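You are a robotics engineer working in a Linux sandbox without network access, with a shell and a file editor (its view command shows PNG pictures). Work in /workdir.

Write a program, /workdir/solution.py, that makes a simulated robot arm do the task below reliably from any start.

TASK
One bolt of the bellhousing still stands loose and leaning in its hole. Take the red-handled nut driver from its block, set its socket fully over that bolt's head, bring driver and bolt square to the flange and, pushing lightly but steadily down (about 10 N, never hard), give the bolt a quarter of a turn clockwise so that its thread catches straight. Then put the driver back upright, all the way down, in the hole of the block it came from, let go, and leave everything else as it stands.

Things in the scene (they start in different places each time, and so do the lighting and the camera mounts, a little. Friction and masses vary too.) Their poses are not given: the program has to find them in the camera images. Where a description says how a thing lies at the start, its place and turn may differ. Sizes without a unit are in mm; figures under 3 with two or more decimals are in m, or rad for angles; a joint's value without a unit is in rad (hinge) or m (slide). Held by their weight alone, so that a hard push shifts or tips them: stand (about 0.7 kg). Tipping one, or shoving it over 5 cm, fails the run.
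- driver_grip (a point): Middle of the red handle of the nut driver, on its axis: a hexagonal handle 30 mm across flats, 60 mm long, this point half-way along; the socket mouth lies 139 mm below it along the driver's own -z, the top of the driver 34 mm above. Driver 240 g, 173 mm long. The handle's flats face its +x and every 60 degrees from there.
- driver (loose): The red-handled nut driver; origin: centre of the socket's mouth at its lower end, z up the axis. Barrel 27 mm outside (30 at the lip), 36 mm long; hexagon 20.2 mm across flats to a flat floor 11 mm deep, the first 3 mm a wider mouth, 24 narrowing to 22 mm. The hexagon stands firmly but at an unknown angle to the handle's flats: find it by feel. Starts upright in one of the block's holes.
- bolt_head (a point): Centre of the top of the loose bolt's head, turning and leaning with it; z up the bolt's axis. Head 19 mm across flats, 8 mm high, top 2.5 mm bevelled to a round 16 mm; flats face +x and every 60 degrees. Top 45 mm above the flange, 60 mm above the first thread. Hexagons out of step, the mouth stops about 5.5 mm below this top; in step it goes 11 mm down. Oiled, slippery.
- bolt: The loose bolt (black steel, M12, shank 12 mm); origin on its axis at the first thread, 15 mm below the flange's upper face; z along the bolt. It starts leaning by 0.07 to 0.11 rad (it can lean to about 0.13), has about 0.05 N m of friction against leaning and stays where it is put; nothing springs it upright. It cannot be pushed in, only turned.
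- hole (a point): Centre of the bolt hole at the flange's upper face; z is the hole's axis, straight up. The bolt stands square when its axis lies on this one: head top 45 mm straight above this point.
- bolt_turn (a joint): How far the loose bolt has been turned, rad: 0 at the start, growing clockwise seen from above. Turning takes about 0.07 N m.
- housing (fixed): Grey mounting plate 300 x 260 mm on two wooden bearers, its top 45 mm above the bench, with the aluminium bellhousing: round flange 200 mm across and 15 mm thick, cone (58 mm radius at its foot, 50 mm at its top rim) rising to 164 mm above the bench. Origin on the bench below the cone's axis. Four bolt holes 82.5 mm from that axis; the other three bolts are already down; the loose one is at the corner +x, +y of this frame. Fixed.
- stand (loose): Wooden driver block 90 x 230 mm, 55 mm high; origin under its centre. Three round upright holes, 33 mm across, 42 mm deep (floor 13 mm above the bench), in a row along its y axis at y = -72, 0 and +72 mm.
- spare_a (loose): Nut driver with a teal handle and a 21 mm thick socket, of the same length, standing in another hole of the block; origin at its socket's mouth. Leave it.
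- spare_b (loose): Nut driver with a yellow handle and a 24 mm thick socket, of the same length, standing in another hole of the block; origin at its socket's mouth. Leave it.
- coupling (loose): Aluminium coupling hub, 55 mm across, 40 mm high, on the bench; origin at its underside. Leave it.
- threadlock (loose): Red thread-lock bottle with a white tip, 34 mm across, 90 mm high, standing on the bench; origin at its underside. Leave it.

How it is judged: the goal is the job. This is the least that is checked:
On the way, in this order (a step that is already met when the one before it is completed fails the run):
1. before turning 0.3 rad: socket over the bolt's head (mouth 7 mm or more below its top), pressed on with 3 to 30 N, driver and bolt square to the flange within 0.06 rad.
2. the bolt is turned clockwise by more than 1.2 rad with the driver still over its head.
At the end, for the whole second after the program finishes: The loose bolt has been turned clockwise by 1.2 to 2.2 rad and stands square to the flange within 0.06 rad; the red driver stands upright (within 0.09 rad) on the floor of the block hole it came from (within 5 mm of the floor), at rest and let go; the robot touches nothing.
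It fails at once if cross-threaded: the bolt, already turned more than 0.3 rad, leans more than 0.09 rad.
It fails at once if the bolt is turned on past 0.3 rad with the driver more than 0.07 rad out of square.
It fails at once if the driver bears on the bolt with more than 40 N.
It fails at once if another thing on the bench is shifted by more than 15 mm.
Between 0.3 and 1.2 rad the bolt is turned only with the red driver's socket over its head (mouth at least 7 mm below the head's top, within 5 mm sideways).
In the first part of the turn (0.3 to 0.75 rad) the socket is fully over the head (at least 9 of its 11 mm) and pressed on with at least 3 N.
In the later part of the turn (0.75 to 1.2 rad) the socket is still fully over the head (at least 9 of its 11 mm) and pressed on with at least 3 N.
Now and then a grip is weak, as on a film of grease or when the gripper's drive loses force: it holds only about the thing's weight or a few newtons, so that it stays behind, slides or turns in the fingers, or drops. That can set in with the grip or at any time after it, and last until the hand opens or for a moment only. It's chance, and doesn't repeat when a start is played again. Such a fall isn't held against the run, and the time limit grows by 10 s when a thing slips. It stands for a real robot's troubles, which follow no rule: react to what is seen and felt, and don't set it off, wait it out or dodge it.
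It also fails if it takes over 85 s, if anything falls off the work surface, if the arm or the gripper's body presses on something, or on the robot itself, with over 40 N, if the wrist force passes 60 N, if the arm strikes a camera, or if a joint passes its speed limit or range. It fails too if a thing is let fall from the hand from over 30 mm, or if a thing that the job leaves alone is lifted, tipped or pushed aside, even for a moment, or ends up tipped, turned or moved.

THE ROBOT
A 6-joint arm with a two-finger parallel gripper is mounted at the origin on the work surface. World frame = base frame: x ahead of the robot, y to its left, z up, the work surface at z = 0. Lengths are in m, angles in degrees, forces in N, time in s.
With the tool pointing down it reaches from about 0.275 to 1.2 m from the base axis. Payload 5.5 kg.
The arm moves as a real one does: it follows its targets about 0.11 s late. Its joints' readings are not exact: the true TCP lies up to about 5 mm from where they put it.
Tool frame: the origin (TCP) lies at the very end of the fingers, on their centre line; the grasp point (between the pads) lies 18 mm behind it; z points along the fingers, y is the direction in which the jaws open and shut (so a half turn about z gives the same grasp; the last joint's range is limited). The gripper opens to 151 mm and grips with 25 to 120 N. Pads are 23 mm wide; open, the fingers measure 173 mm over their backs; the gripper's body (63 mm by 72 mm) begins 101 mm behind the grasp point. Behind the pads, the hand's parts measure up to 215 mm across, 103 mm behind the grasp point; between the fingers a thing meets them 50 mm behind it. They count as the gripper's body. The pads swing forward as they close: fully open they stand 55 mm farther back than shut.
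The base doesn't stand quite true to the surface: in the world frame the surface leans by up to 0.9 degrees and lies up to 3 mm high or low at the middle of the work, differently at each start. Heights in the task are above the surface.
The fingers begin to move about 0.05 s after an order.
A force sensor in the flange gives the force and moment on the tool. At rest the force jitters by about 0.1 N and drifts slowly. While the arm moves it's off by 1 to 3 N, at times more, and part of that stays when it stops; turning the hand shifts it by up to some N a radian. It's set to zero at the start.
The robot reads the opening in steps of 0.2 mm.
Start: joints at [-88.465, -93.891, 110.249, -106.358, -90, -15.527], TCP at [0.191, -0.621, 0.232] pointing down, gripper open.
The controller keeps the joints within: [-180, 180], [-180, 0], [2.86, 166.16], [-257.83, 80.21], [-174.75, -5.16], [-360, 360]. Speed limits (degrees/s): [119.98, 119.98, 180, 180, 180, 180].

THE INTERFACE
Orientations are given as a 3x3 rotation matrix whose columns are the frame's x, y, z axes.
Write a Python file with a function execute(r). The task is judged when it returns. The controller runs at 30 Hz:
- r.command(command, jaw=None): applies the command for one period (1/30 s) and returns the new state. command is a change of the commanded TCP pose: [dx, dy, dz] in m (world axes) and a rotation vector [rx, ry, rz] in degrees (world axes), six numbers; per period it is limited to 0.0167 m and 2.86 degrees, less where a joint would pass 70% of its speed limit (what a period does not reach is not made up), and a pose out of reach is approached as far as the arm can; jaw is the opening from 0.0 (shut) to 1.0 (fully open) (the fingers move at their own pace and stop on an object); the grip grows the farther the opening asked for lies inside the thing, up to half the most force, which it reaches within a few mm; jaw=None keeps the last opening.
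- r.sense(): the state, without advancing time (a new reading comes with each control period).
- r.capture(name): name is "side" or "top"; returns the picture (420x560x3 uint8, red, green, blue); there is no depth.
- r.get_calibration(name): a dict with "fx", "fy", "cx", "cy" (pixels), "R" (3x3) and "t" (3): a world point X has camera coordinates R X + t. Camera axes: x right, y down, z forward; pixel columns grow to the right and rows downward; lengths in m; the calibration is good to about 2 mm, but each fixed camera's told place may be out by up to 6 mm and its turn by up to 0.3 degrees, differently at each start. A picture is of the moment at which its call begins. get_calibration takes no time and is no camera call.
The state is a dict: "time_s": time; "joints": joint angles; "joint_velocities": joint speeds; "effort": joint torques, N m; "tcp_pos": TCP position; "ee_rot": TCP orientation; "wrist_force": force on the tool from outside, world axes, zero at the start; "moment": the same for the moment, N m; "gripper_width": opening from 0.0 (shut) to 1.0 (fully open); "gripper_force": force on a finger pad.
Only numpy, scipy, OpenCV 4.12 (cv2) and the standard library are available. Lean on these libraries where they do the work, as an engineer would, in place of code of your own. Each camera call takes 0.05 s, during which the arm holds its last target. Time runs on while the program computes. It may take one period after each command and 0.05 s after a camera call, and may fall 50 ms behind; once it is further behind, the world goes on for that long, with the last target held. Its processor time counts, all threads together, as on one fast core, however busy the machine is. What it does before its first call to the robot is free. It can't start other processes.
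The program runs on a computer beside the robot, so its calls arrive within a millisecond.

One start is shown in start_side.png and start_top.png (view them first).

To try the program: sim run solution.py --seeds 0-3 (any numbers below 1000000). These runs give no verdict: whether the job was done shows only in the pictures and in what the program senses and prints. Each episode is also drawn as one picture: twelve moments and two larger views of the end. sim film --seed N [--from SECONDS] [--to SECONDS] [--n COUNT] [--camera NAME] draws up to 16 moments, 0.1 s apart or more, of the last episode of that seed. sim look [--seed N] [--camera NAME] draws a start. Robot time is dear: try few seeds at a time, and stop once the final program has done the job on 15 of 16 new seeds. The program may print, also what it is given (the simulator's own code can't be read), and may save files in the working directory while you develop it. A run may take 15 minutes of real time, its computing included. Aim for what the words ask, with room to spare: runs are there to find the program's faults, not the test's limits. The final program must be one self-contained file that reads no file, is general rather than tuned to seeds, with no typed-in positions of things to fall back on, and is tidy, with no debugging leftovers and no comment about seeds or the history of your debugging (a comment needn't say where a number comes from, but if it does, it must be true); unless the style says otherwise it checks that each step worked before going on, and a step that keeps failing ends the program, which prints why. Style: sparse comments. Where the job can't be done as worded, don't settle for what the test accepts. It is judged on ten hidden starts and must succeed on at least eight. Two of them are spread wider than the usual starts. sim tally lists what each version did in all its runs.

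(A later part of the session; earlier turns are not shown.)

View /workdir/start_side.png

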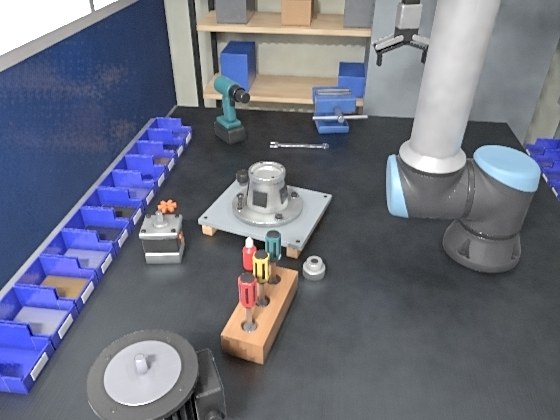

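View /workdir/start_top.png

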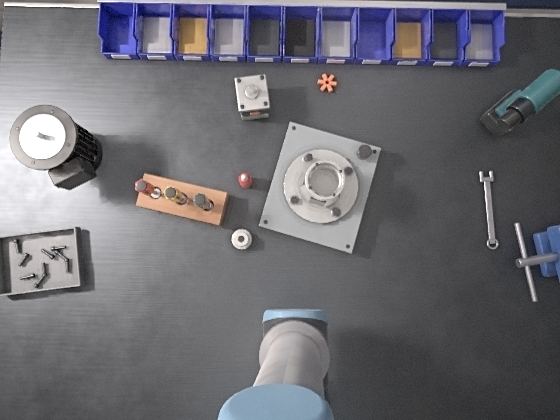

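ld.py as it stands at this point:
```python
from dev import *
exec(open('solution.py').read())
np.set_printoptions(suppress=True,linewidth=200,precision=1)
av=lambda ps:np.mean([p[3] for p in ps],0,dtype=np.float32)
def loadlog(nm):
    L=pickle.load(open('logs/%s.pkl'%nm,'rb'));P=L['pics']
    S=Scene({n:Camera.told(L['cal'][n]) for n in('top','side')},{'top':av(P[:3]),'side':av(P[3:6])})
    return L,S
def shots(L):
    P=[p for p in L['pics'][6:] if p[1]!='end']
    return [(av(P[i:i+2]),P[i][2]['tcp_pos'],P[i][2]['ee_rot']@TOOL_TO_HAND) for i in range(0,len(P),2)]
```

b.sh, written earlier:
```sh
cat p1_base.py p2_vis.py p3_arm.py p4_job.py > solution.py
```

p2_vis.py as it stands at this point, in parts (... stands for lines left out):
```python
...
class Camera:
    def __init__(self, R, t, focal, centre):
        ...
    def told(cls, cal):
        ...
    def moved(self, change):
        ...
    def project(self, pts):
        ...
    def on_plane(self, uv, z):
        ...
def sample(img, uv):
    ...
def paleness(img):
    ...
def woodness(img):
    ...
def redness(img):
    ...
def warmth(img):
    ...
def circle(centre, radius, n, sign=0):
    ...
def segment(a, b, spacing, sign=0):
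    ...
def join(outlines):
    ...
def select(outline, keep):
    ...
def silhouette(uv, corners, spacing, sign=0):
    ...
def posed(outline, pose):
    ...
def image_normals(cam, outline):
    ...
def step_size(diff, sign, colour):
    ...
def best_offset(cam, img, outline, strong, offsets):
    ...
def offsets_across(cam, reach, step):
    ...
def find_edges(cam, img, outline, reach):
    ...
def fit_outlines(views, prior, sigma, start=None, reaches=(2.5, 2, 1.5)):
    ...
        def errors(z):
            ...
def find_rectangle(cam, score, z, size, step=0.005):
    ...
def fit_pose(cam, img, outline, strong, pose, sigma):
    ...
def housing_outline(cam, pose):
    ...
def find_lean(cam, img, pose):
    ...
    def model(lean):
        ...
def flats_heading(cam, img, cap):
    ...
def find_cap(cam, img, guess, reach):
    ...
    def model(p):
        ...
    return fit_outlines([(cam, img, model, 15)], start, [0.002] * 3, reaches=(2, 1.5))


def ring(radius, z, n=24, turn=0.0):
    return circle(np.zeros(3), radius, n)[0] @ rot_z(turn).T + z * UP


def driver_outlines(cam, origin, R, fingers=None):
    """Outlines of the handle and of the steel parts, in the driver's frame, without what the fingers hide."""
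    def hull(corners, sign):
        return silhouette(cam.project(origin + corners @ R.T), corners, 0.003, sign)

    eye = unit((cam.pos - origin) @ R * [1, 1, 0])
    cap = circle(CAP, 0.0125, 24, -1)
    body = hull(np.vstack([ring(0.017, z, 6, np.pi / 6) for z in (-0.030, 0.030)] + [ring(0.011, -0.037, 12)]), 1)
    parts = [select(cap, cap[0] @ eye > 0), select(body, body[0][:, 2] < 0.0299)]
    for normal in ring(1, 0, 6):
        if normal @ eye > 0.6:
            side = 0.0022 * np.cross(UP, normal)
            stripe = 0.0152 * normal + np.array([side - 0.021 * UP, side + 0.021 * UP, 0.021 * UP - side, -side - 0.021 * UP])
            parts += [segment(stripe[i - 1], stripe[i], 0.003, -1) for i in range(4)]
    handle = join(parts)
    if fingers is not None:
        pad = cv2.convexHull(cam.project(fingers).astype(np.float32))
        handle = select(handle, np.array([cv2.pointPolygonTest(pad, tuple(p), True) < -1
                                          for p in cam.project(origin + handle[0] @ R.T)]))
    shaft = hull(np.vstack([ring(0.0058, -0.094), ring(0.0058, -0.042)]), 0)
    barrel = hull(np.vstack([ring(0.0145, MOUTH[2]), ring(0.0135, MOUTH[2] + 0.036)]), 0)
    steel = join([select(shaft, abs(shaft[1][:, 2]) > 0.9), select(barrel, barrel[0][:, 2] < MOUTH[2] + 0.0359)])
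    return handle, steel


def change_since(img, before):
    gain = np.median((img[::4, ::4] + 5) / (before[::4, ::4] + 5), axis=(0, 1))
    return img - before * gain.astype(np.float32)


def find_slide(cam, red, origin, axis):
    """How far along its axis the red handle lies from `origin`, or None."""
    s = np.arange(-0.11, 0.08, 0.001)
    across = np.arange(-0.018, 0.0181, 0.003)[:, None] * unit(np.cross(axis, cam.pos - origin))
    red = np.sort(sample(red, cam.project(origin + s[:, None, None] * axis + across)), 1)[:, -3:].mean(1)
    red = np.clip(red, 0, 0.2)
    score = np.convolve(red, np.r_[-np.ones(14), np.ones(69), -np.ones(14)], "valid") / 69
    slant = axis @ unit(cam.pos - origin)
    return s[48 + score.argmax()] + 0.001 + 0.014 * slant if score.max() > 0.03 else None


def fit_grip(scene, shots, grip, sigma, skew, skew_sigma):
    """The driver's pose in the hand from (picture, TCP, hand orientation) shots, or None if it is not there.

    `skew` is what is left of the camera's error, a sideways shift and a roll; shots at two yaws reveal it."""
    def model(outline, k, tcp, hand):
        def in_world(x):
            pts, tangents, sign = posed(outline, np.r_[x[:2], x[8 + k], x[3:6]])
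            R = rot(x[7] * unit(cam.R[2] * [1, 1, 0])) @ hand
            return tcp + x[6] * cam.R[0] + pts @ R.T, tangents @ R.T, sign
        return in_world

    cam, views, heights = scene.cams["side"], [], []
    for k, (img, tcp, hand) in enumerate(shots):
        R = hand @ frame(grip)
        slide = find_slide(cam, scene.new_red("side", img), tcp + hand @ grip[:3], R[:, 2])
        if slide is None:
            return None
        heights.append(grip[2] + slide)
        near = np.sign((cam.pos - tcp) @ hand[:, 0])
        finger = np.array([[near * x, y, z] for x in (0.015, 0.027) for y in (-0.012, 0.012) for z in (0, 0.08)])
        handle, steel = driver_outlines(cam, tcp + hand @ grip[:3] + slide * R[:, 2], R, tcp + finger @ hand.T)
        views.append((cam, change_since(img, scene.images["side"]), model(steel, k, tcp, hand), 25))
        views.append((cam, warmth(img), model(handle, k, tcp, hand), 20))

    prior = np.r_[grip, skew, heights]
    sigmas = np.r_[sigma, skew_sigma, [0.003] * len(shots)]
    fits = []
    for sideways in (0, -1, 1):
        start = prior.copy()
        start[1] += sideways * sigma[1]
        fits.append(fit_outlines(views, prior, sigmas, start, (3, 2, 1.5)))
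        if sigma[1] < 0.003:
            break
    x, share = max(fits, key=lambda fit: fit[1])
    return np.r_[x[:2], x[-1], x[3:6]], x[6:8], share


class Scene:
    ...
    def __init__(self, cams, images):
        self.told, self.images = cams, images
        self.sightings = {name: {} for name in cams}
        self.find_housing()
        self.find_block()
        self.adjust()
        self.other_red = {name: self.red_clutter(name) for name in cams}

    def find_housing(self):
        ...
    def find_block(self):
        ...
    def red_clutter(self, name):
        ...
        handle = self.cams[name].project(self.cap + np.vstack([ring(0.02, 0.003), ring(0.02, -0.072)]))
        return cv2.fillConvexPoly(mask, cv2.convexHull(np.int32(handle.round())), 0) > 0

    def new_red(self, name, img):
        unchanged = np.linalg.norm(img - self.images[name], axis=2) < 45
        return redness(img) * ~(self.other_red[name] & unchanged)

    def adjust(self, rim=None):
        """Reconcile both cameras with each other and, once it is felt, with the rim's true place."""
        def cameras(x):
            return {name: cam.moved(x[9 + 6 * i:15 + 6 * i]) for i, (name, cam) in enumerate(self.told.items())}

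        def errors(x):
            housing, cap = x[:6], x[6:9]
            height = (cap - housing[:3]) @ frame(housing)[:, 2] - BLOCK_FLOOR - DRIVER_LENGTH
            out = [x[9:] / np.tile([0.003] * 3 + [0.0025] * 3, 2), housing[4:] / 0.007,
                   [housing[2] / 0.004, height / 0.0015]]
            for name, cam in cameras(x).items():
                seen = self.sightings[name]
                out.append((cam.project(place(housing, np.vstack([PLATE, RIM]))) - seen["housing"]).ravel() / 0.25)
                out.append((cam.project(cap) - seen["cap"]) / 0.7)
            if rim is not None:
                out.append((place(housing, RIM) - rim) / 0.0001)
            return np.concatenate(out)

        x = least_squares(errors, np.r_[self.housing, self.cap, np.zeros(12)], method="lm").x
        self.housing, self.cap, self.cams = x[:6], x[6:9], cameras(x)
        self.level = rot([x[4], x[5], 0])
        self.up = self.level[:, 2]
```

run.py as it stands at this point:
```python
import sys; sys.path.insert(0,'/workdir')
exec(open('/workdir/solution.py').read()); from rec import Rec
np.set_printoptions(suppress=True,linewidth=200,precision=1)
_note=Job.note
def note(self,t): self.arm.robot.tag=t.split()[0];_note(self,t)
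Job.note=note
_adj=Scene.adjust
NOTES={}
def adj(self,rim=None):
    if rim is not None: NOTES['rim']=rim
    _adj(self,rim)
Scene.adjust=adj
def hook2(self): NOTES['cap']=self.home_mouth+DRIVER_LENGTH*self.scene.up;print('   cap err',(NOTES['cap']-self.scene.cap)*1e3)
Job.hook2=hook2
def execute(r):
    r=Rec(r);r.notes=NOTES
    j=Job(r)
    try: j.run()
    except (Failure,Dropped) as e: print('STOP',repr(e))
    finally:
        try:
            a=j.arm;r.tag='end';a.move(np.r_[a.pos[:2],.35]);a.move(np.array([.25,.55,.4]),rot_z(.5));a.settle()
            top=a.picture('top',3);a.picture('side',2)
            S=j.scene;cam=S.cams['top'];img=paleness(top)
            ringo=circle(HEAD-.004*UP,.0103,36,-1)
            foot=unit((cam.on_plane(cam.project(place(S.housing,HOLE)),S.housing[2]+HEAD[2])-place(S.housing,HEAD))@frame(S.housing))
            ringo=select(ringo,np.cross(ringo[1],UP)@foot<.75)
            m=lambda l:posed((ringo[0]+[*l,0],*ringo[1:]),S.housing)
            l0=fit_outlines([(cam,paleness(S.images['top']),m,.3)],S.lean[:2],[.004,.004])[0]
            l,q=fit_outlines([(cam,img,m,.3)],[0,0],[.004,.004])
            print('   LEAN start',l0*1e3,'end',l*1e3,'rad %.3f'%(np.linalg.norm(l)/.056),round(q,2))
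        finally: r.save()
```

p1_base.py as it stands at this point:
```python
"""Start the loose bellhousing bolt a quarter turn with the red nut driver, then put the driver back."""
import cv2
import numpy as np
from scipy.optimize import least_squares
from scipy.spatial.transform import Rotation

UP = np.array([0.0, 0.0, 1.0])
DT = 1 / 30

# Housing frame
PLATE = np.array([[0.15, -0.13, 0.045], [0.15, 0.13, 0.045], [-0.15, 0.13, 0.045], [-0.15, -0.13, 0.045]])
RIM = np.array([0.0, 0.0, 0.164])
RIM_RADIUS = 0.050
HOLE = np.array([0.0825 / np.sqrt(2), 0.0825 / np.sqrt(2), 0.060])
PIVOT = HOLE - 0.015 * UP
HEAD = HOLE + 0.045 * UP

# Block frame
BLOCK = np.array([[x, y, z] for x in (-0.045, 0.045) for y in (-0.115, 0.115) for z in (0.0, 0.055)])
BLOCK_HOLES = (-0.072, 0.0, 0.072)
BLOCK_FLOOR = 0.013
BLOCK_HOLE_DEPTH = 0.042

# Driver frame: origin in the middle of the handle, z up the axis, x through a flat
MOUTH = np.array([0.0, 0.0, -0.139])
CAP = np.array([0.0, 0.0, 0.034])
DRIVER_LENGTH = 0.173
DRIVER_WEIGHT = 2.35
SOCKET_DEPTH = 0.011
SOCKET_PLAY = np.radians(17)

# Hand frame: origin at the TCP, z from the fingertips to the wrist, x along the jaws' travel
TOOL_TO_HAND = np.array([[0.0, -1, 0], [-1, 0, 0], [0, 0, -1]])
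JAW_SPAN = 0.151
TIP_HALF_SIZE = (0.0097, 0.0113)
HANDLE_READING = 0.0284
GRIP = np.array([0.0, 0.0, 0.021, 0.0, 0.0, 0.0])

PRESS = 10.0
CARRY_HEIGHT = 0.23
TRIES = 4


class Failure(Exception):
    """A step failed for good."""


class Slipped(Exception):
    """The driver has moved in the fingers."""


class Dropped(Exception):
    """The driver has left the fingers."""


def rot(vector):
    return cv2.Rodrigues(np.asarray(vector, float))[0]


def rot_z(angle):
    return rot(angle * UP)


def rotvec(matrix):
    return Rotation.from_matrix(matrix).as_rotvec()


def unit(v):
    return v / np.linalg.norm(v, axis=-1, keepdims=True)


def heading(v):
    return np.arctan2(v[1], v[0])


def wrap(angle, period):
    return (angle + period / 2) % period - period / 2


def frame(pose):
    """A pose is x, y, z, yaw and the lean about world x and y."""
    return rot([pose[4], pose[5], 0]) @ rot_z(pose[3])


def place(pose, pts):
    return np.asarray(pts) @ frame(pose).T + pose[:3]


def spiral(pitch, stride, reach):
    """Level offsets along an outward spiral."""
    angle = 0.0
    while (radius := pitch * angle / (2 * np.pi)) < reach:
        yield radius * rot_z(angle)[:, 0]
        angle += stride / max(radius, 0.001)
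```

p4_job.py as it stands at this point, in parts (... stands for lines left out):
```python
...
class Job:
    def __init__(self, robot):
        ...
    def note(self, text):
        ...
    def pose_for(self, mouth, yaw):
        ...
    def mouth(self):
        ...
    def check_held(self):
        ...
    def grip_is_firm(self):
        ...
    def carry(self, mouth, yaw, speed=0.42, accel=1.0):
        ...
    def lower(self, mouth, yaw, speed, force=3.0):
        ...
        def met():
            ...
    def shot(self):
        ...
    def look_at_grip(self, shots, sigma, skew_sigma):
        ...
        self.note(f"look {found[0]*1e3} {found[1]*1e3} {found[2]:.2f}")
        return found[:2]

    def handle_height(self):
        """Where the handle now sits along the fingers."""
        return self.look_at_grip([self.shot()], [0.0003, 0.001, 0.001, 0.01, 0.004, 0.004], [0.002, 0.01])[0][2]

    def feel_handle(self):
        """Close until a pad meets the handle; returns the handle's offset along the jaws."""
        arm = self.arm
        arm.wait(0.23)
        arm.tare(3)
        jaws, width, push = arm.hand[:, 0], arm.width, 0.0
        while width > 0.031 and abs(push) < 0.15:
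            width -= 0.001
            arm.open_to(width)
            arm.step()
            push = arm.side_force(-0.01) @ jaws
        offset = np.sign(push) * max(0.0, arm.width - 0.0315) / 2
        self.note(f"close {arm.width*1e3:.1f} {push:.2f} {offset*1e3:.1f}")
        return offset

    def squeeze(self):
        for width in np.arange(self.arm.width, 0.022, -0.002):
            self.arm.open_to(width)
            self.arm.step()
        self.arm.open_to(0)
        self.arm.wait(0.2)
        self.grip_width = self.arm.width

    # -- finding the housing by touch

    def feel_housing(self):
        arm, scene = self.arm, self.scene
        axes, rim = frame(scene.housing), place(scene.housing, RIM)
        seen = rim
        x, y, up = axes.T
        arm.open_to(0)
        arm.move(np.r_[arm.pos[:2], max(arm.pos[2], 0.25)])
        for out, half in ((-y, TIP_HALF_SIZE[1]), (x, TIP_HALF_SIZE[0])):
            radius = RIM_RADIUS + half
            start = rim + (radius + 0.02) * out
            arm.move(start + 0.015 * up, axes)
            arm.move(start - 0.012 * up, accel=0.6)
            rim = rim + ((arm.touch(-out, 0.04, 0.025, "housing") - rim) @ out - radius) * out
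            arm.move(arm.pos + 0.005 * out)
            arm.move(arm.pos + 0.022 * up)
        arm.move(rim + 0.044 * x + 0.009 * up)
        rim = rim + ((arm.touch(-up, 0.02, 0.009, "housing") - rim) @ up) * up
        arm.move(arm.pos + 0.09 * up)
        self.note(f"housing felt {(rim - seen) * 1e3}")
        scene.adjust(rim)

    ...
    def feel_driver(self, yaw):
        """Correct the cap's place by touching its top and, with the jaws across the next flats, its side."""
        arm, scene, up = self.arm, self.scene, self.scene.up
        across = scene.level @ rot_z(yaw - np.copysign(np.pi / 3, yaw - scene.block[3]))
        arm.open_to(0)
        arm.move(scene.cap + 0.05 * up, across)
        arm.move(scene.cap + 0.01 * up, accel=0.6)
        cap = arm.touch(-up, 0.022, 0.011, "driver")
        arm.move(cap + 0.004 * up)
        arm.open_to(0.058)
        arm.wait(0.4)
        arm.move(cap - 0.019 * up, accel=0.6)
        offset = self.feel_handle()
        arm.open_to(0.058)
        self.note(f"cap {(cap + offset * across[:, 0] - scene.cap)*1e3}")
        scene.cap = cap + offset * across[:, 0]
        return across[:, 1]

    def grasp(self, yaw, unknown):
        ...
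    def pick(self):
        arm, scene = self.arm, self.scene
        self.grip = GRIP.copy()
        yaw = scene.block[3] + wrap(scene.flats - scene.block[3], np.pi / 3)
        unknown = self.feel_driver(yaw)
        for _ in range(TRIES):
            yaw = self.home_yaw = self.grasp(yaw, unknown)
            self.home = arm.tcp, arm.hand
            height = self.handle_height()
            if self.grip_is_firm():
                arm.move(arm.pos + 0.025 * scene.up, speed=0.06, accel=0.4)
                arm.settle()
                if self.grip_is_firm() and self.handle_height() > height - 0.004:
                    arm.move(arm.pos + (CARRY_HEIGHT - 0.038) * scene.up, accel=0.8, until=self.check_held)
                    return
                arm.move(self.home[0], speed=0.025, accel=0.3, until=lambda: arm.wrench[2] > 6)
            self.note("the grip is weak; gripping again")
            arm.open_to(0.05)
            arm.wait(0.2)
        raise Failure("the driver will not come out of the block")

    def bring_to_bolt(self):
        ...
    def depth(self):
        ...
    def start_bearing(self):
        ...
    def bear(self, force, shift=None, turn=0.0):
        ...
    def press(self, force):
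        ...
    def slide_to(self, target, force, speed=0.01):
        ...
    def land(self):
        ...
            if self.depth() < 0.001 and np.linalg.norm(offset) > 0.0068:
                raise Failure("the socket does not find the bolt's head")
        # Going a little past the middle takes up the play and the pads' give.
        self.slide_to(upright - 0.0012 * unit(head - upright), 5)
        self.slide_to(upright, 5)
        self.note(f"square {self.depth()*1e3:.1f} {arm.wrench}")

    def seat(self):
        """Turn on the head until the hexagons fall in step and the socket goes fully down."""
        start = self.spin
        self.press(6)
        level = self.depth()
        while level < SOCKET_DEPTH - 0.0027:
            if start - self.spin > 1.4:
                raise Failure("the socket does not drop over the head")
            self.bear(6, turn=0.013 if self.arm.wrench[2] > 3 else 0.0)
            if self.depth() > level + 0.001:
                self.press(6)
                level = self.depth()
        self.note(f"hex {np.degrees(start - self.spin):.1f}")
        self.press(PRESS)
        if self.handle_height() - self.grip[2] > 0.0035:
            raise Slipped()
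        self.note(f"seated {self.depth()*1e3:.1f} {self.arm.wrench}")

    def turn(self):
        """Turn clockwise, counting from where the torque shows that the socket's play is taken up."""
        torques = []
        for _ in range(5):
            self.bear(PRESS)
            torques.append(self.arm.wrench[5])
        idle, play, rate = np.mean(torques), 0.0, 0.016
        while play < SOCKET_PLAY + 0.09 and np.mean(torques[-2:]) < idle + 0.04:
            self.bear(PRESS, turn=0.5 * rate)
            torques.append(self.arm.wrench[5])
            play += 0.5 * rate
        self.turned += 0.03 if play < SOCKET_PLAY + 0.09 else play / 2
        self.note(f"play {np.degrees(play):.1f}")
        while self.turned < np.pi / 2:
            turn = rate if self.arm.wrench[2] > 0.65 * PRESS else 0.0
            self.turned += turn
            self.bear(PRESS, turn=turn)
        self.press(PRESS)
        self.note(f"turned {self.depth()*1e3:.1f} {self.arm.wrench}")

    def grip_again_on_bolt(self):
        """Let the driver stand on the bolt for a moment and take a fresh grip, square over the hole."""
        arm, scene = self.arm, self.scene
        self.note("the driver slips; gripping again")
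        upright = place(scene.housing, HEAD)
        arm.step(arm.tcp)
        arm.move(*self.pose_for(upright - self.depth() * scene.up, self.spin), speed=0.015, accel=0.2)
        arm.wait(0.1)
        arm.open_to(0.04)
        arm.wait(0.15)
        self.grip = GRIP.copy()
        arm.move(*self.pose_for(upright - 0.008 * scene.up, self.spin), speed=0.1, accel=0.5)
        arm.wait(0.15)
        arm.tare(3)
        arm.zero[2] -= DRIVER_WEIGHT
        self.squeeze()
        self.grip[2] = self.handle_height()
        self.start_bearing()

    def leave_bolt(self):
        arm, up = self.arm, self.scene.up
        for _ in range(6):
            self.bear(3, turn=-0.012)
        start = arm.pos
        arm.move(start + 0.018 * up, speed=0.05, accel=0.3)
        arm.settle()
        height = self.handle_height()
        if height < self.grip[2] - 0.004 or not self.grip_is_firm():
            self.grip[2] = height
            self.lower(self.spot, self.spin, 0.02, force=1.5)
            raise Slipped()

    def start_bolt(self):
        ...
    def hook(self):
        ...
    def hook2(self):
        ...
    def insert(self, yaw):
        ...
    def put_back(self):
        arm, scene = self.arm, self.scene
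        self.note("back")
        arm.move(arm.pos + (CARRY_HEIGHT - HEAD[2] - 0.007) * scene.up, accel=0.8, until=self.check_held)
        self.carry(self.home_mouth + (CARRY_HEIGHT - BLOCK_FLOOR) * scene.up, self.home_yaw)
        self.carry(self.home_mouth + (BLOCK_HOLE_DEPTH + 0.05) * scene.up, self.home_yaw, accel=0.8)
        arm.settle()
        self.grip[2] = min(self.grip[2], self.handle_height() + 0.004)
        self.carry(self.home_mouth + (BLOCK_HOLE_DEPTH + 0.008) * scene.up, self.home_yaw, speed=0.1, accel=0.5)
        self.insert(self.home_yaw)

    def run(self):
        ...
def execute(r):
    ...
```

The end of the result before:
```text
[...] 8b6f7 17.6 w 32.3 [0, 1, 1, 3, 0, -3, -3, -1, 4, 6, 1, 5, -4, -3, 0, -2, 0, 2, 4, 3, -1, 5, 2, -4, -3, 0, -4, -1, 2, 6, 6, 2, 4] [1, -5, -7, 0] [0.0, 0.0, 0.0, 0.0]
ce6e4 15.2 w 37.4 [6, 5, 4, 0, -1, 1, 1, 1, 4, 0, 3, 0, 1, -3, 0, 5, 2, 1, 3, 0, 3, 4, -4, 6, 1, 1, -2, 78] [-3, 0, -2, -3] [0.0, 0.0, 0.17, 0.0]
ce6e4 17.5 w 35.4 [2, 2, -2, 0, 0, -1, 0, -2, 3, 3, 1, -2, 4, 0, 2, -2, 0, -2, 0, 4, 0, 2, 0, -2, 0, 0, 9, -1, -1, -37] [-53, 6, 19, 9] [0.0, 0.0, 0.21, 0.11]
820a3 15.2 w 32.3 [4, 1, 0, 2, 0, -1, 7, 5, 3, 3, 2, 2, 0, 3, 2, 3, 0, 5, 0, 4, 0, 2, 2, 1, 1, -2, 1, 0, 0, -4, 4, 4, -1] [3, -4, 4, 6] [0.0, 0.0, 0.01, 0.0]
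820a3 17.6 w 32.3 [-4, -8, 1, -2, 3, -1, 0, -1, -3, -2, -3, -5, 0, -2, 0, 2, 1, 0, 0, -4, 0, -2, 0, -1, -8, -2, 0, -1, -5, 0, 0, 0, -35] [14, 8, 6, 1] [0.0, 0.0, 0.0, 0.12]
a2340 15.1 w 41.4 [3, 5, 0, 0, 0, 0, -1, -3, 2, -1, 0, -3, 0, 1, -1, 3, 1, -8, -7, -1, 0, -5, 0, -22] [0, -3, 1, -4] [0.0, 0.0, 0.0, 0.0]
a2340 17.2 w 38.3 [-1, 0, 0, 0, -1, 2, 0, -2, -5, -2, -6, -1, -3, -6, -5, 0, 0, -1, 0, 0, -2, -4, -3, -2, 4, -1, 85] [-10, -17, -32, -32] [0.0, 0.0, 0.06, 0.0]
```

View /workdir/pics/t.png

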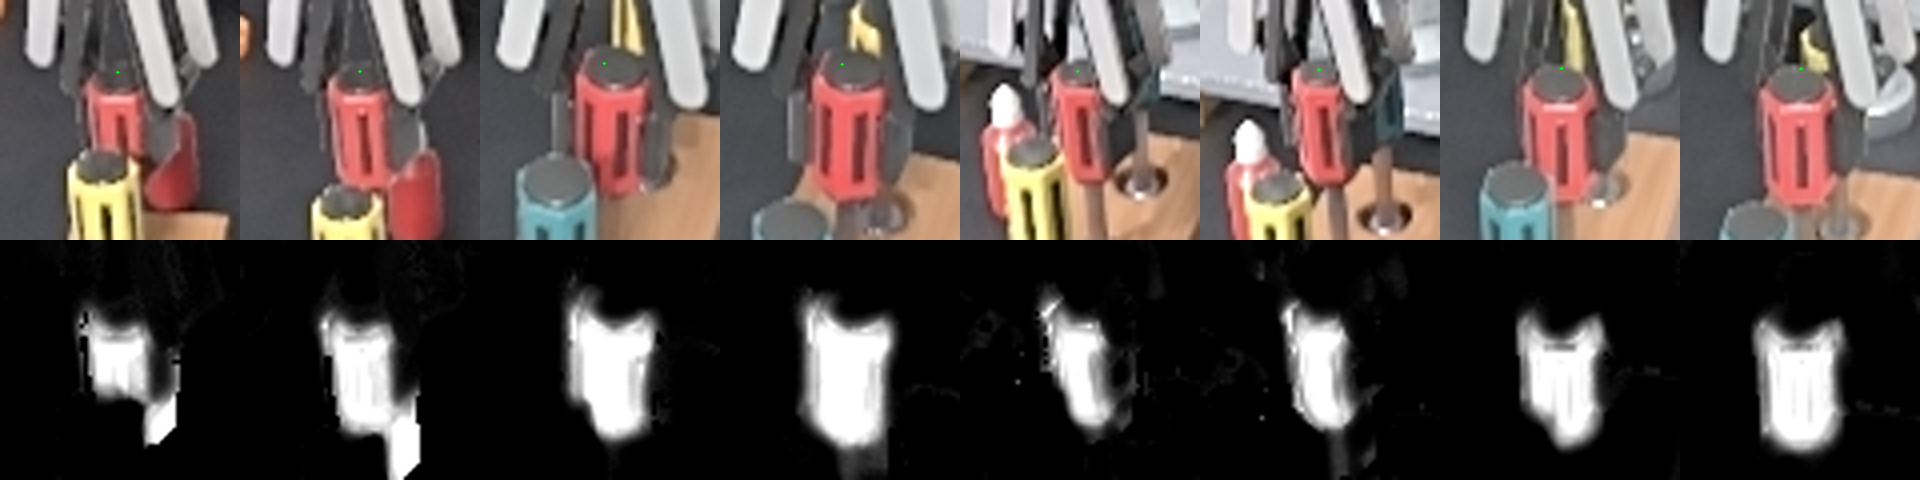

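```bash
cd /workdir; python3 - <<'E'
s=open('p2_vis.py').read()
a=s.index('def find_slide');b=s.index('def fit_grip')
s=s[:a]+'''def red_along(cam, red, origin, axis):
    """Redness across the handle's width at each millimetre along its axis."""
    s = np.arange(-0.11, 0.08, 0.001)
    across = np.arange(-0.018, 0.0181, 0.003)[:, None] * unit(np.cross(axis, cam.pos - origin))
    return s, np.clip(sample(red, cam.project(origin + s[:, None, None] * axis + across)), 0, 0.2)


def find_slide(cam, red, origin, axis):
    """How far along its axis the red handle lies from `origin`, or None."""
    s, rows = red_along(cam, red, origin, axis)
    score = np.convolve(np.sort(rows, 1)[:, -3:].mean(1), np.r_[-np.ones(14), np.ones(69), -np.ones(14)], "valid") / 69
    return s[49 + score.argmax()] + 0.014 * axis @ unit(cam.pos - origin) if score.max() > 0.03 else None


def find_red_top(cam, red, origin, axis):
    """Where along its axis the handle's red ends at the top, or None. Works with the lower part hidden."""
    s, rows = red_along(cam, red, origin, axis)
    score = np.correlate(rows[:, 3:-3].mean(1), np.r_[np.ones(18), -np.ones(18)], "valid") / 18
    return s[18 + score.argmax()] if score.max() > 0.03 else None


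'''+s[b:]
s=s.replace('''    def adjust(self, rim=None):
        """Reconcile both cameras with each other and, once it is felt, with the rim's true place."""''','''    def adjust(self, **felt):
        """Reconcile both cameras with each other and with the places felt so far."""
        self.felt.update(felt)
''').replace('''            if rim is not None:
                out.append((place(housing, RIM) - rim) / 0.0001)
''','''            if "rim" in self.felt:
                out.append((place(housing, RIM) - self.felt["rim"]) / 0.0001)
            if "cap" in self.felt:
                out.append((cap - self.felt["cap"]) / [0.004, 0.004, 0.0015])
''').replace("        self.sightings = {name: {} for name in cams}\n","        self.sightings, self.felt = {name: {} for name in cams}, {}\n")
s=s.replace("self.housing, self.cap, self.cams = x[:6], x[6:9], cameras(x)",'self.housing, self.cap, self.cams = x[:6], self.felt.get("cap", x[6:9]), cameras(x)')
open('p2_vis.py','w').write(s)

s=open('p1_base.py').read()
s=s.replace("HANDLE_READING","TIP_REACH = 0.002\nHANDLE_READING")
open('p1_base.py','w').write(s)

s=open('p4_job.py').read()
s=s.replace('''- rim) @ up) * up''','''- rim) @ up - TIP_REACH) * up''').replace("scene.adjust(rim)","scene.adjust(rim=rim)")
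s=s.replace('''"driver")
        arm.move(cap + 0.004 * up)''','''"driver") - TIP_REACH * up
        arm.move(cap + 0.006 * up)''').replace("cap - 0.019 * up","cap - 0.018 * up")
s=s.replace("        scene.cap = cap + offset * across[:, 0]\n","        scene.adjust(cap=cap + offset * across[:, 0])\n")
a=s.index('    def feel_handle');b=s.index('    def squeeze')
s=s[:a]+'''    def feel_handle(self):
        """Close until the standing driver leans on one pad; returns the handle's offset along the jaws."""
        arm = self.arm
        arm.wait(0.23)
        arm.tare()
        jaws, width = arm.hand[:, 0], arm.width

        def push():
            arm.open_to(width)
            arm.step()
            return arm.side_force(-0.01) @ jaws

        while width > 0.033:
            width -= 0.001
            if abs(push()) > 0.14 or arm.state["gripper_force"] > 0.03:
                met = arm.width
                width = max(width - 0.0015, 0.032)
                # The first touch is a knock that rings both ways; only the steady push tells the side.
                ps = [push() for _ in range(10)]
                steady = np.median(ps[4:])
                self.note(f"close {met*1e3:.1f} {np.array(ps)*100}")
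                if abs(steady) > 0.07:
                    return np.sign(steady) * (met - 0.0312) / 2
        return 0.0

'''+s[b:]
s=s.replace('''    def feel_handle''','''    def red_top(self):
        """Height of the handle's upper end in the hand; only its changes at one place and yaw mean much."""
        img, tcp, hand = self.shot()
        top = find_red_top(self.scene.cams["side"], self.scene.new_red("side", img), tcp + hand @ GRIP[:3], hand[:, 2])
        if top is None:
            raise Dropped()
        self.note(f"redtop {top*1e3:.0f}")
        return top

    def feel_handle''')
s=s.replace("            height = self.handle_height()\n            if self.grip_is_firm():","            self.home_top = self.red_top()\n            if self.grip_is_firm():").replace("self.handle_height() > height - 0.004","self.red_top() > self.home_top - 0.0045")
s=s.replace("self.grip[2] = min(self.grip[2], self.handle_height() + 0.004)","self.grip[2] = min(self.grip[2], GRIP[2] + self.red_top() - self.home_top + 0.004)")
a=s.index('    def seat(self)');b=s.index('    def grip_again_on_bolt')
s=s[:a]+'''    def seat(self):
        """Turn on the head until the hexagons fall in step and the socket goes fully down."""
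        arm, start = self.arm, self.spin
        self.press(6)
        first = level = self.depth()
        torques = [arm.wrench[5]] * 10
        while level < min(SOCKET_DEPTH - 0.002, max(first + 0.004, 0.0075)):
            if start - self.spin > 1.4:
                raise Failure("the socket does not drop over the head")
            self.bear(6, turn=0.013 if arm.wrench[2] > 3 else 0.0)
            torques.append(arm.wrench[5])
            driving = np.mean(torques[-3:]) > np.mean(torques[-13:-6]) + 0.042
            if driving:
                self.turned += 0.05
                for _ in range(7):
                    self.bear(PRESS, turn=-0.013)
                torques = torques[:10]
            if driving or self.depth() > level + 0.001:
                self.press(6)
                level = self.depth()
            if driving and level > 0.0075:
                break
        self.note(f"hex {np.degrees(start - self.spin):.1f} {self.turned}")
        self.press(PRESS)
        if self.handle_height() - self.grip[2] > 0.0035:
            raise Slipped()
        self.note(f"seated {self.depth()*1e3:.1f} {self.arm.wrench}")

    def turn(self):
        """Turn clockwise, counting from where the torque shows that the socket's play is taken up."""
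        torques = []
        for _ in range(5):
            self.bear(PRESS)
            torques.append(self.arm.wrench[5])
        idle, play, rate = np.mean(torques), 0.0, 0.016
        while play < SOCKET_PLAY + 0.09 and np.mean(torques[-2:]) < idle + 0.042:
            self.bear(PRESS, turn=0.5 * rate)
            torques.append(self.arm.wrench[5])
            play += 0.5 * rate
        self.turned += 0.03 if play < SOCKET_PLAY + 0.09 else play / 2
        self.note(f"play {np.degrees(play):.1f}")
        while self.turned < np.pi / 2:
            turn = rate if self.arm.wrench[2] > 0.65 * PRESS else 0.0
            self.turned += turn
            self.bear(PRESS, turn=turn)
        self.press(PRESS)
        self.note(f"turned {self.depth()*1e3:.1f} {self.arm.wrench}")

'''+s[b:]
open('p4_job.py','w').write(s)
s=open('run.py').read()
s=s.replace('''def adj(self,rim=None):
    if rim is not None: NOTES['rim']=rim
    _adj(self,rim)''','''def adj(self,**k):
    NOTES.update({'felt_'+a:b for a,b in k.items()});_adj(self,**k)''')
open('run.py','w').write(s)
E
sh b.sh; sim run run.py --seeds 2,3,5,7
```

```text
seed 2: stopped at 85.00 s: out of time (85.0 s, 0.28 s of it while the program computed)
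  peaks (forces smoothed over 0.04 s; joint_speed as a share of its limit): {'wrist_N': 19.26, 'joint_speed': 0.43}
  printed:
    LOG 56438
     10.1 s  housing felt [-7.  -9.7 -3.8]
     15.4 s  close 41.4 [  1.1 -33.7   0.2  -3.   10.2  91.3  17.8  10.2  10.   17.4]
     15.4 s  cap [4.5 2.9 3.1]
     18.0 s  close 37.4 [   0.5  -43.9   -1.5   -1.8 -124.6    2.1  -13.1  -71.6  -33.9  -19. ]
     18.8 s  width 29.4
     19.9 s  width 28.5
     20.2 s  redtop 31
     21.1 s  redtop 31
     24.7 s  look [-0.   0.1 22.6  1.1  2.4 -0. ] [0.2 0.2] 0.78
     26.6 s  look [ 0.   1.4 24.2  0.5 -6.4 -0.8] [0.7 2.3] 0.79
       cap err [0.3 0.4 0.4]
     28.4 s  landed -0.4 [ 0.8 -0.1  4.1 -0.  -0.3 -0. ]
     36.1 s  square 2.4 [-1.4 -0.8  5.8 -0.5  0.6 -0. ]
seed 3: ran (64.56 s, 0.41 s of it while the program computed)
  peaks (forces smoothed over 0.04 s; joint_speed as a share of its limit): {'wrist_N': 16.71, 'joint_speed': 0.49}
  printed:
    LOG b5426
     10.3 s  housing felt [-0.3 -6.6 -5.5]
     16.3 s  close 36.3 [ -0.2 -62.7   1.7  -3.5 -25.9  -9.9   7.4   5.3  10.4  15.3]
     16.6 s  close 33.4 [-26.4   1.4  -8.3  11.9  18.6  30.1  20.1  18.   20.3  12.8]
     16.6 s  cap [1.1 1.  4.5]
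     19.2 s  close 36.3 [30.9  1.2  4.6 -3.7 -1.8 43.8 62.8 38.5 35.8 26.5]
     20.0 s  width 28.5
     20.3 s  redtop 26
     21.2 s  redtop 26
     25.3 s  look [ 0.   0.1 21.9  0.2  9.7 -2. ] [-0.9  3.8] 0.83
     27.2 s  look [ 0.   3.5 24.5  0.5  0.4 -2.7] [0.5 6.5] 0.82
       cap err [1.5 3.3 0.4]
     29.2 s  landed 2.5 [ 0.4 -0.1  4.  -0.3 -0.2  0. ]
     37.0 s  square 2.0 [-1.5 -1.3  6.8 -0.7  0.7  0. ]
    STOP Failure('the socket does not drop over the head')
       LEAN start [-1.8 -4.5] end [-1.2  1.2] rad 0.030 0.79
seed 5: ran (47.47 s, 0.45 s of it while the program computed)
  peaks (forces smoothed over 0.04 s; joint_speed as a share of its limit): {'wrist_N': 20.12, 'joint_speed': 0.43}
  printed:
    LOG ce6e4
     10.3 s  housing felt [ 1.1 -5.5 -1.2]
     15.4 s  close 37.4 [ 21.   89.9  -1.1 102.3  19.9  17.6  18.9  20.3  22.3  20.4]
     15.4 s  cap [3.  1.7 3.3]
     18.0 s  close 35.4 [-37.   13.7  -5.9  -2.6 -32.3 -85.5 -16.2 -20.4 -23.4 -21.1]
     18.8 s  width 28.5
     19.1 s  redtop 32
     20.0 s  redtop 32
     23.2 s  look [ 0.  -0.1 20.9 -0.6 -7.4  2.2] [-0.2 -4. ] 0.72
     25.1 s  look [ 0.   2.1 23.4  0.  -8.   2.4] [ 0.3 -4. ] 0.73
       cap err [0.1 1.1 0.4]
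     26.9 s  landed 4.8 [ 0.3  0.9  4.7  0.4 -0.2  0. ]
     27.7 s  square 5.3 [ 1.3 -1.4  4.3 -0.5 -0.7  0. ]
     29.3 s  hex 8.9 0.0
     29.8 s  look [-0.   2.1 24.1  0.7 -8.8  2.6] [0.8 0.4] 0.60
     29.8 s  seated 10.6 [-0.1  0.3  9.5  0.1 -0.  -0. ]
     31.6 s  play 22.5
     34.7 s  turned 10.7 [ 4.4  3.3 10.1  0.1 -0.2 -0.1]
     35.8 s  look [-0.   1.8 24.6  3.2 -8.3  1.5] [1.  1.2] 0.80
     35.8 s  back
     38.7 s  redtop 32
     42.3 s  down [-0.1 -0.   0.1] [-0.5  0.5  5.2  0.2  0.3  0. ]
       LEAN start [ 1.3 -4.6] end [-1.1 -0.9] rad 0.025 0.81
seed 7: ran (48.17 s, 0.42 s of it while the program computed)
  peaks (forces smoothed over 0.04 s; joint_speed as a share of its limit): {'wrist_N': 20.31, 'joint_speed': 0.43}
  printed:
    LOG a2340
     10.2 s  housing felt [-0.6 -6.1 -2.2]
     15.3 s  close 41.4 [  0.4 -55.1   1.2  -3.2 -17.8 -12.5  11.9   9.7  15.4  16.5]
     15.3 s  cap [4.4 3.1 4.9]
     18.3 s  width 28.5
     18.6 s  redtop 29
     19.5 s  redtop 29
     23.0 s  look [-0.   0.4 22.2 -1.5  7.1  0.1] [0.3 0.6] 0.81
     24.9 s  look [-0.   1.1 23.2 -0.4 11.   0.5] [ 0.9 -0.2] 0.76
       cap err [0.8 2.6 0.3]
     27.2 s  landed 5.0 [ 0.8  0.4  4.5  0.3 -0.4  0. ]
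     27.9 s  square 5.5 [-0.9 -1.6  6.4 -0.7  0.5 -0. ]
     30.4 s  hex 35.0 0.0
     30.9 s  look [-0.1  0.9 22.1  3.6  9.9  0.1] [1.3 4.8] 0.76
     30.9 s  seated 10.5 [ 1.1 -1.2  9.4 -0.1 -0.  -0. ]
     32.1 s  play 14.2
     35.5 s  turned 10.6 [ 0.8 -6.3 10.  -0.4 -0.2  0.1]
     36.7 s  look [-0.   1.3 21.4 -0.4  9.9  1.1] [ 0.2 -7.9] 0.69
     36.7 s  back
     39.9 s  redtop 29
     43.4 s  down [-0.2  0.1  0.1] [-1.5  0.3  5.7 -0.   0.5 -0. ]
       LEAN start [-0.8 -3.3] end [-2.  -0.5] rad 0.036 0.93
seed 2 drawn, picture: /workdir/pics/film_32_2.png
seed 3 drawn, picture: /workdir/pics/film_32_3.png
seed 5 drawn, picture: /workdir/pics/film_32_5.png
seed 7 drawn, picture: /workdir/pics/film_32_7.png
4 run
```

```bash
cd /workdir; sed -i 's/^TIP_REACH.*//; ' p1_base.py; python3 - <<'E'
s=open('p1_base.py').read().replace("0.0113)\n\nHANDLE","0.0113)\nHANDLE");open('p1_base.py','w').write(s)
s=open('p4_job.py').read().replace(" - TIP_REACH * up","").replace(" - TIP_REACH)",")").replace("cap + 0.006 * up","cap + 0.004 * up")
open('p4_job.py','w').write(s)
s=open('run.py').read()
s=s.replace("def execute(r):",'''def sweep(self):
    sc=self.scene;head=place(sc.housing,HEAD+sc.lean);NOTES['n0']=len(self.arm.robot.pics)
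    self.grip=GRIP.copy()
    self.carry(head+.125*sc.up,0)
    for k in range(8):
        self.carry(head+(.06 if k%2 else .016)*sc.up,np.radians(135-45*k));self.arm.settle();self.shot()
    self.carry(head+.06*sc.up,0)
    raise Failure('sweep')
Job.bring_to_bolt=sweep
def execute(r):''')
s=s[:s.index("    finally:\n        try:")]+"    finally: r.save()\n"
open('ex3.py','w').write(s)
E
sh b.sh; sim run ex3.py --seeds 2,3,5,7 | grep -v -e close -e redtop; mkdir -p sw; cp logs/{56438,b5426,ce6e4,a2340}.pkl sw/
cat > t16.py <<'E'
import ld
from ld import *
for nm in ('56438','b5426','ce6e4','a2340'):
    L=pickle.load(open('sw/%s.pkl'%nm,'rb'));P=L['pics'];N=L['notes']
    S=Scene({n:Camera.told(L['cal'][n]) for n in('top','side')},{'top':av(P[:3]),'side':av(P[3:6])});S.adjust(rim=N['felt_rim'],cap=N['felt_cap'])
    sh=shots(L)[-8:]
    sig=[0.0003, 0.002, 0.001, 0.005, 0.015, 0.003]
    def show(t,r): print(t,r[0]*1e3,r[1]*1e3,round(r[2],2),'mouth',place(r[0],MOUTH)[:2]*1e3)
    r=fit_grip(S,sh,GRIP,[.002,.004,.001,.02,.02,.02],[0,0],[.003,.01]);show(nm+' all',r)
    print('  z by view',np.array([fit_grip(S,[s],r[0],[1e-4]*6,r[1],[1e-4,1e-4])[0][2] for s in sh])*1e3)
    for a,b in((3,1),(3,5),(7,1),(7,5),(2,0),(4,6),(5,1)):
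        show('  %d %d'%(135-45*a,135-45*b),fit_grip(S,[sh[a],sh[b]],GRIP,sig,[0,0],[.0015,.004]))
E
python3 t16.py
```

```text
seed 2: ran (39.48 s, 0.35 s of it while the program computed)
  peaks (forces smoothed over 0.04 s; joint_speed as a share of its limit): {'wrist_N': 19.25, 'joint_speed': 0.43}
  printed:
    LOG 56438
     10.2 s  housing felt [-7.  -9.7 -1.8]
     15.7 s  cap [4.7 2.9 3.3]
     19.0 s  width 29.7
     20.2 s  width 28.5
    STOP Failure('sweep')
seed 3: ran (39.6 s, 0.43 s of it while the program computed)
  peaks (forces smoothed over 0.04 s; joint_speed as a share of its limit): {'wrist_N': 16.7, 'joint_speed': 0.43}
  printed:
    LOG b5426
     10.3 s  housing felt [-0.3 -6.6 -3.5]
     16.4 s  cap [2.3 2.5 4.9]
     19.8 s  width 28.5
    STOP Failure('sweep')
seed 5: ran (37.83 s, 0.36 s of it while the program computed)
  peaks (forces smoothed over 0.04 s; joint_speed as a share of its limit): {'wrist_N': 20.13, 'joint_speed': 0.43}
  printed:
    LOG ce6e4
     10.2 s  housing felt [ 1.1 -5.5  0.8]
     15.5 s  cap [3.  1.7 3.5]
     18.9 s  width 28.5
    STOP Failure('sweep')
seed 7: ran (37.45 s, 0.25 s of it while the program computed)
  peaks (forces smoothed over 0.04 s; joint_speed as a share of its limit): {'wrist_N': 20.31, 'joint_speed': 0.46}
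  printed:
    LOG a2340
     10.0 s  housing felt [-0.6 -6.1 -0.2]
     15.3 s  cap [4.5 3.2 5.1]
     18.2 s  width 28.5
    STOP Failure('sweep')
seed 2 drawn, picture: /workdir/pics/film_36_2.png
seed 3 drawn, picture: /workdir/pics/film_36_3.png
seed 5 drawn, picture: /workdir/pics/film_36_5.png
seed 7 drawn, picture: /workdir/pics/film_36_7.png
4 run
56438 all [ 0.1  0.6 22.1 14.5  5.  -0.4] [-0.1 -7. ] 0.75 mouth [0.1 1.3]
  z by view [22.  22.1 24.2 22.4 23.9 21.3 23.7 22.1]
  0 90 [-0.   0.7 21.9 -0.1  3.9 -0.1] [ 0.2 -0.7] 0.78 mouth [0.  1.2]
  0 -90 [ 0.   0.4 21.5  0.1  1.8  0.5] [ 0.1 -0.1] 0.79 mouth [-0.1  0.6]
  -180 90 [-0.   0.5 21.9 -0.2  4.2 -1.1] [ 0.2 -1.5] 0.77 mouth [0.1 1.1]
  -180 -90 [ 0.   0.3 21.4 -0.   3.8 -0.8] [ 0.1 -1.7] 0.79 mouth [0.1 0.9]
  45 135 [-0.1 -0.1 22.4  0.5 18.5  1. ] [-0.1 -2.9] 0.7 mouth [-0.2  2.5]
  -45 -135 [ 0.2  1.2 23.9 -0.1 -4.1 -0.7] [-0.  -0.7] 0.71 mouth [0.3 0.6]
  -90 90 [ 0.   0.6 21.8 -0.4  2.9  0. ] [ 0.3 -0.5] 0.77 mouth [0. 1.]
b5426 all [  0.2   0.6  22.1 -32.6   1.5  -6.5] [ 0.1 -5.4] 0.68 mouth [1.1 0.8]
  z by view [23.2 22.2 24.2 21.9 24.  22.1 24.2 22.1]
  0 90 [ 0.   0.6 22.  -0.6  3.5 -1.1] [-0.2  0.6] 0.68 mouth [0.2 1. ]
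  0 -90 [ -0.    1.3  22.2  -0.5 -10.7  -0.9] [-0.3  0.7] 0.64 mouth [ 0.1 -0.2]
  -180 90 [ 0.  -0.2 21.9 -1.1  2.1 -3.1] [ 0.4 -3.9] 0.76 mouth [0.5 0.1]
  -180 -90 [ 0.   1.8 22.1 -1.  -4.3 -2.4] [ 0.2 -5.9] 0.72 mouth [0.4 1.2]
  45 135 [ 0.2  0.9 23.   0.3 15.9 -2.1] [-0.2 -0.7] 0.68 mouth [0.5 3.1]
  -45 -135 [ 0.1  0.4 24.3 -0.2 -1.2 -2.4] [ 0.3 -0.9] 0.65 mouth [0.4 0.3]
  -90 90 [ 0.   1.5 22.  -0.9 -8.  -0.3] [-0.2 -2.3] 0.62 mouth [0.  0.4]
ce6e4 all [ 0.1 -0.  21.9 -7.6 10.2  2.4] [  0.1 -11.1] 0.74 mouth [-0.2  1.4]
  z by view [23.8 22.3 24.7 22.  23.7 22.3 23.8 21.9]
  0 90 [ 0.   1.6 22.4  0.1 -4.4  1.3] [ 0.5 -4.9] 0.74 mouth [-0.2  0.9]
  0 -90 [ 0.  -1.4 22.5 -0.1 13.8  4.6] [-0.1 -3. ] 0.76 mouth [-0.6  0.5]
  -180 90 [-0.1  1.9 22.6  0.2  3.  -3.6] [-0.3 -3.3] 0.75 mouth [0.4 2.3]
  -180 -90 [-0.  -1.4 22.3  0.3 20.3 -0.9] [ 0.3 -3.3] 0.78 mouth [0.1 1.4]
  45 135 [-0.1 -0.5 23.9 -0.5 24.7  1.5] [ 0.2 -3.4] 0.72 mouth [-0.3  2.9]
  -45 -135 [ 0.1  1.1 23.7 -0.3 -9.9 -0.8] [ 0.2 -1.7] 0.73 mouth [ 0.2 -0.3]
  -90 90 [-0.   0.1 22.5  0.7  9.3  0.1] [1.4 4.3] 0.8 mouth [-0.   1.4]
a2340 all [ 0.1  1.4 22.4  6.9  8.1  5.8] [-0.1 -8.3] 0.74 mouth [-0.7  2.5]
  z by view [22.1 22.3 22.2 23.  23.4 22.1 22.5 22.4]
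  0 90 [ 0.   3.2 22.5 -0.7 -8.9  2.2] [ 0.2 -5.3] 0.77 mouth [-0.3  1.9]
  0 -90 [-0.   1.  22.  -1.   9.4  4.5] [-0.1 -5.1] 0.7 mouth [-0.6  2.4]
  -180 90 [-0.2  3.4 22.6 -0.4 -1.4 -1.3] [-0.4 -1. ] 0.78 mouth [0.  3.2]
  -180 -90 [ 0.   0.6 21.8 -0.3 10.2 -0.3] [-0.2 -0.9] 0.74 mouth [0.1 2.1]
  45 135 [-0.  -0.2 23.   1.7 17.   1.3] [ 0.9 -3.1] 0.76 mouth [-0.2  2.1]
  -45 -135 [ 0.   0.5 23.3  0.7 -3.   0.7] [-0.8 -0.2] 0.73 mouth [-0.1  0.1]
  -90 90 [-0.   2.2 22.6 -0.2  2.2 -0.1] [0.8 2.9] 0.78 mouth [0.  2.5]
```

```bash
cd /workdir; python3 - <<'E'
s=open('p2_vis.py').read()
a=s.index('def driver_outlines');b=s.index('def change_since')
s=s[:a]+'''def hull_seen(cam, origin, R, corners, sign=0):
    return silhouette(cam.project(origin + corners @ R.T), corners, 0.003, sign)


def handle_corners():
    return np.vstack([ring(0.017, z, 6, np.pi / 6) for z in (-0.030, 0.030)] + [ring(0.011, -0.0375, 12)])


def steel_outline(cam, origin, R):
    shaft = hull_seen(cam, origin, R, np.vstack([ring(0.0058, -0.094), ring(0.0058, -0.042)]))
    barrel = hull_seen(cam, origin, R, np.vstack([ring(0.0145, MOUTH[2] - 0.001), ring(0.0135, MOUTH[2] + 0.036)]))
    return join([select(shaft, abs(shaft[1][:, 2]) > 0.9), select(barrel, barrel[0][:, 2] < MOUTH[2] + 0.0359)])


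def gripped_handle_outline(cam, origin, R):
    """The handle's lower end, and its cap and stripes when they show between the fingers."""
    body = hull_seen(cam, origin, R, handle_corners(), 1)
    parts = [select(body, body[0][:, 2] < -0.036)]
    eye = unit((cam.pos - origin) @ R * [1, 1, 0])
    if abs(eye[0]) < 0.25:
        cap = circle(CAP, 0.0125, 24, -1)
        parts.append(select(cap, cap[0] @ eye > 0.005))
        for normal in ring(1, 0, 6):
            if normal @ eye > 0.6:
                across, along = 0.0022 * np.cross(UP, normal), 0.021 * UP
                stripe = 0.0152 * normal + np.array([across - along, across + along, along - across, -across - along])
                parts += [segment(stripe[i - 1], stripe[i], 0.003, -1) for i in range(4)]
    return join(parts)


'''+s[b:]
a=s.index('        near = np.sign');b=s.index('        views.append((cam, change_since')
s=s[:a]+'''        origin = tcp + hand @ grip[:3] + slide * R[:, 2]
        steel, handle = steel_outline(cam, origin, R), gripped_handle_outline(cam, origin, R)
'''+s[b:]
open('p2_vis.py','w').write(s)
E
sh b.sh; sed -i 's/0.005, 0.015, 0.003/0.005, 0.012, 0.003/; s/\[.002,.004,.001,.02,.02,.02\]/[.002,.004,.001,.02,.02,.02]/' t16.py; python3 t16.py
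```

```text
56438 all [-0.1  0.8 22.7  1.2  2.9 -1.6] [0.6 1.8] 0.84 mouth [0.1 1.2]
  z by view [23.1 22.8 25.3 22.6 24.5 22.4 24.6 22.7]
  0 90 [-0.   0.8 22.8  0.2  1.8 -0.5] [ 0.3 -0.1] 0.84 mouth [0.1 1. ]
  0 -90 [ 0.   0.3 22.5  0.4  2.4  0.5] [0.2 0.8] 0.85 mouth [-0.1  0.6]
  -180 90 [-0.   0.6 22.8  0.   3.6 -0.9] [ 0.2 -1. ] 0.82 mouth [0.1 1.1]
  -180 -90 [ 0.   0.1 22.5  0.3  6.7 -0.3] [ 0.2 -1.3] 0.84 mouth [0.1 1. ]
  45 135 [-0.   1.3 23.1  0.1 -2.3  0.1] [ 0.7 -0.1] 0.86 mouth [-0.  1.]
  -45 -135 [ 0.1  0.3 24.9 -0.   6.  -0.6] [0.4 0.9] 0.85 mouth [0.2 1.2]
  -90 90 [ 0.   0.4 22.8  0.1  3.9  0.1] [0.4 0.4] 0.99 mouth [-0.  1.]
b5426 all [  0.1   0.3  22.7 -39.3   2.5  -5.6] [1.3 7.2] 0.75 mouth [0.9 0.7]
  z by view [24.1 22.9 25.  22.3 24.4 22.8 25.3 22.7]
  0 90 [ 0.   1.3 22.8 -0.3 -3.8 -1. ] [-0.2  0.8] 0.71 mouth [0.2 0.8]
  0 -90 [ 0.   0.  23.  -0.3 -4.8 -0.4] [-0.5  0.9] 0.62 mouth [ 0.1 -0.6]
  -180 90 [ 0.1 -0.  22.8 -0.5 -2.  -1.8] [ 0.9 -0.9] 0.74 mouth [ 0.3 -0.3]
  -180 -90 [ 0.   0.1 23.  -0.6  7.9 -0.5] [ 0.9 -1.2] 0.67 mouth [0.1 1.2]
  45 135 [ 0.1  1.8 23.7 -0.3 -1.9 -3. ] [0.8 1.8] 0.88 mouth [0.5 1.6]
  -45 -135 [ 0.3 -0.1 25.2 -0.2 11.9 -1.1] [1.4 1.7] 0.82 mouth [0.4 1.6]
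  -90 90 [ 0.   0.8 22.7 -0.5 -3.5 -0.2] [0.3 0.2] 0.74 mouth [0.  0.3]
ce6e4 all [ 0.1  0.2 24.  -0.4  7.5  2. ] [ 0.6 -4.4] 0.91 mouth [-0.2  1.3]
  z by view [24.6 23.1 26.  24.5 24.5 23.1 25.2 24.1]
  0 90 [-0.  -0.5 23.1  0.  14.9  0.5] [ 0.7 -2.3] 0.95 mouth [-0.1  1.5]
  0 -90 [-0.  -0.2 23.   0.   8.7  1.7] [ 0.6 -1.4] 0.95 mouth [-0.3  1. ]
  -180 90 [-0.   0.6 23.2  0.   8.8 -1. ] [ 0.2 -3.4] 0.96 mouth [0.1 1.8]
  -180 -90 [ 0.   0.4 23.   0.   2.8 -0.5] [ 0.5 -0.9] 0.98 mouth [0.1 0.8]
  45 135 [-0.1  0.6 24.5 -0.   3.7  0.9] [ 0.9 -0.8] 0.85 mouth [-0.2  1.2]
  -45 -135 [ 0.1  0.2 25.2 -0.  -1.1 -0.7] [0.4 0.1] 0.88 mouth [0.2 0. ]
  -90 90 [-0.  -0.1 23.1  0.  10.9  0.3] [ 0.7 -2.4] 0.96 mouth [-0.   1.4]
a2340 all [  0.2   1.2  23.4 -10.5   9.6   6.7] [ 0.3 -3.2] 0.84 mouth [-0.8  2.6]
  z by view [23.1 23.1 24.  23.8 24.2 23.  23.6 23.3]
  0 90 [ 0.   1.7 23.2 -0.7  3.6  1.3] [ 0.4 -3.8] 0.79 mouth [-0.2  2.2]
  0 -90 [-0.   1.6 23.  -0.8  7.4  3. ] [ 0.3 -2.8] 0.79 mouth [-0.5  2.6]
  -180 90 [-0.1  2.1 23.3 -0.3  6.9  0.5] [-0.   0.1] 0.8 mouth [-0.2  3.1]
  -180 -90 [ 0.   1.3 22.8 -0.4  4.6  0.5] [0.  0.7] 0.8 mouth [-0.  2.]
  45 135 [-0.   0.4 23.9  0.3  9.1  0.9] [ 1.1 -1.9] 0.93 mouth [-0.1  1.6]
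  -45 -135 [-0.  -0.2 25.2  0.2  4.7  0.9] [-0.6  1.3] 0.88 mouth [-0.1  0.4]
  -90 90 [-0.   1.6 23.3 -0.   7.1  0.2] [ 0.5 -0.3] 0.98 mouth [-0.   2.6]
```

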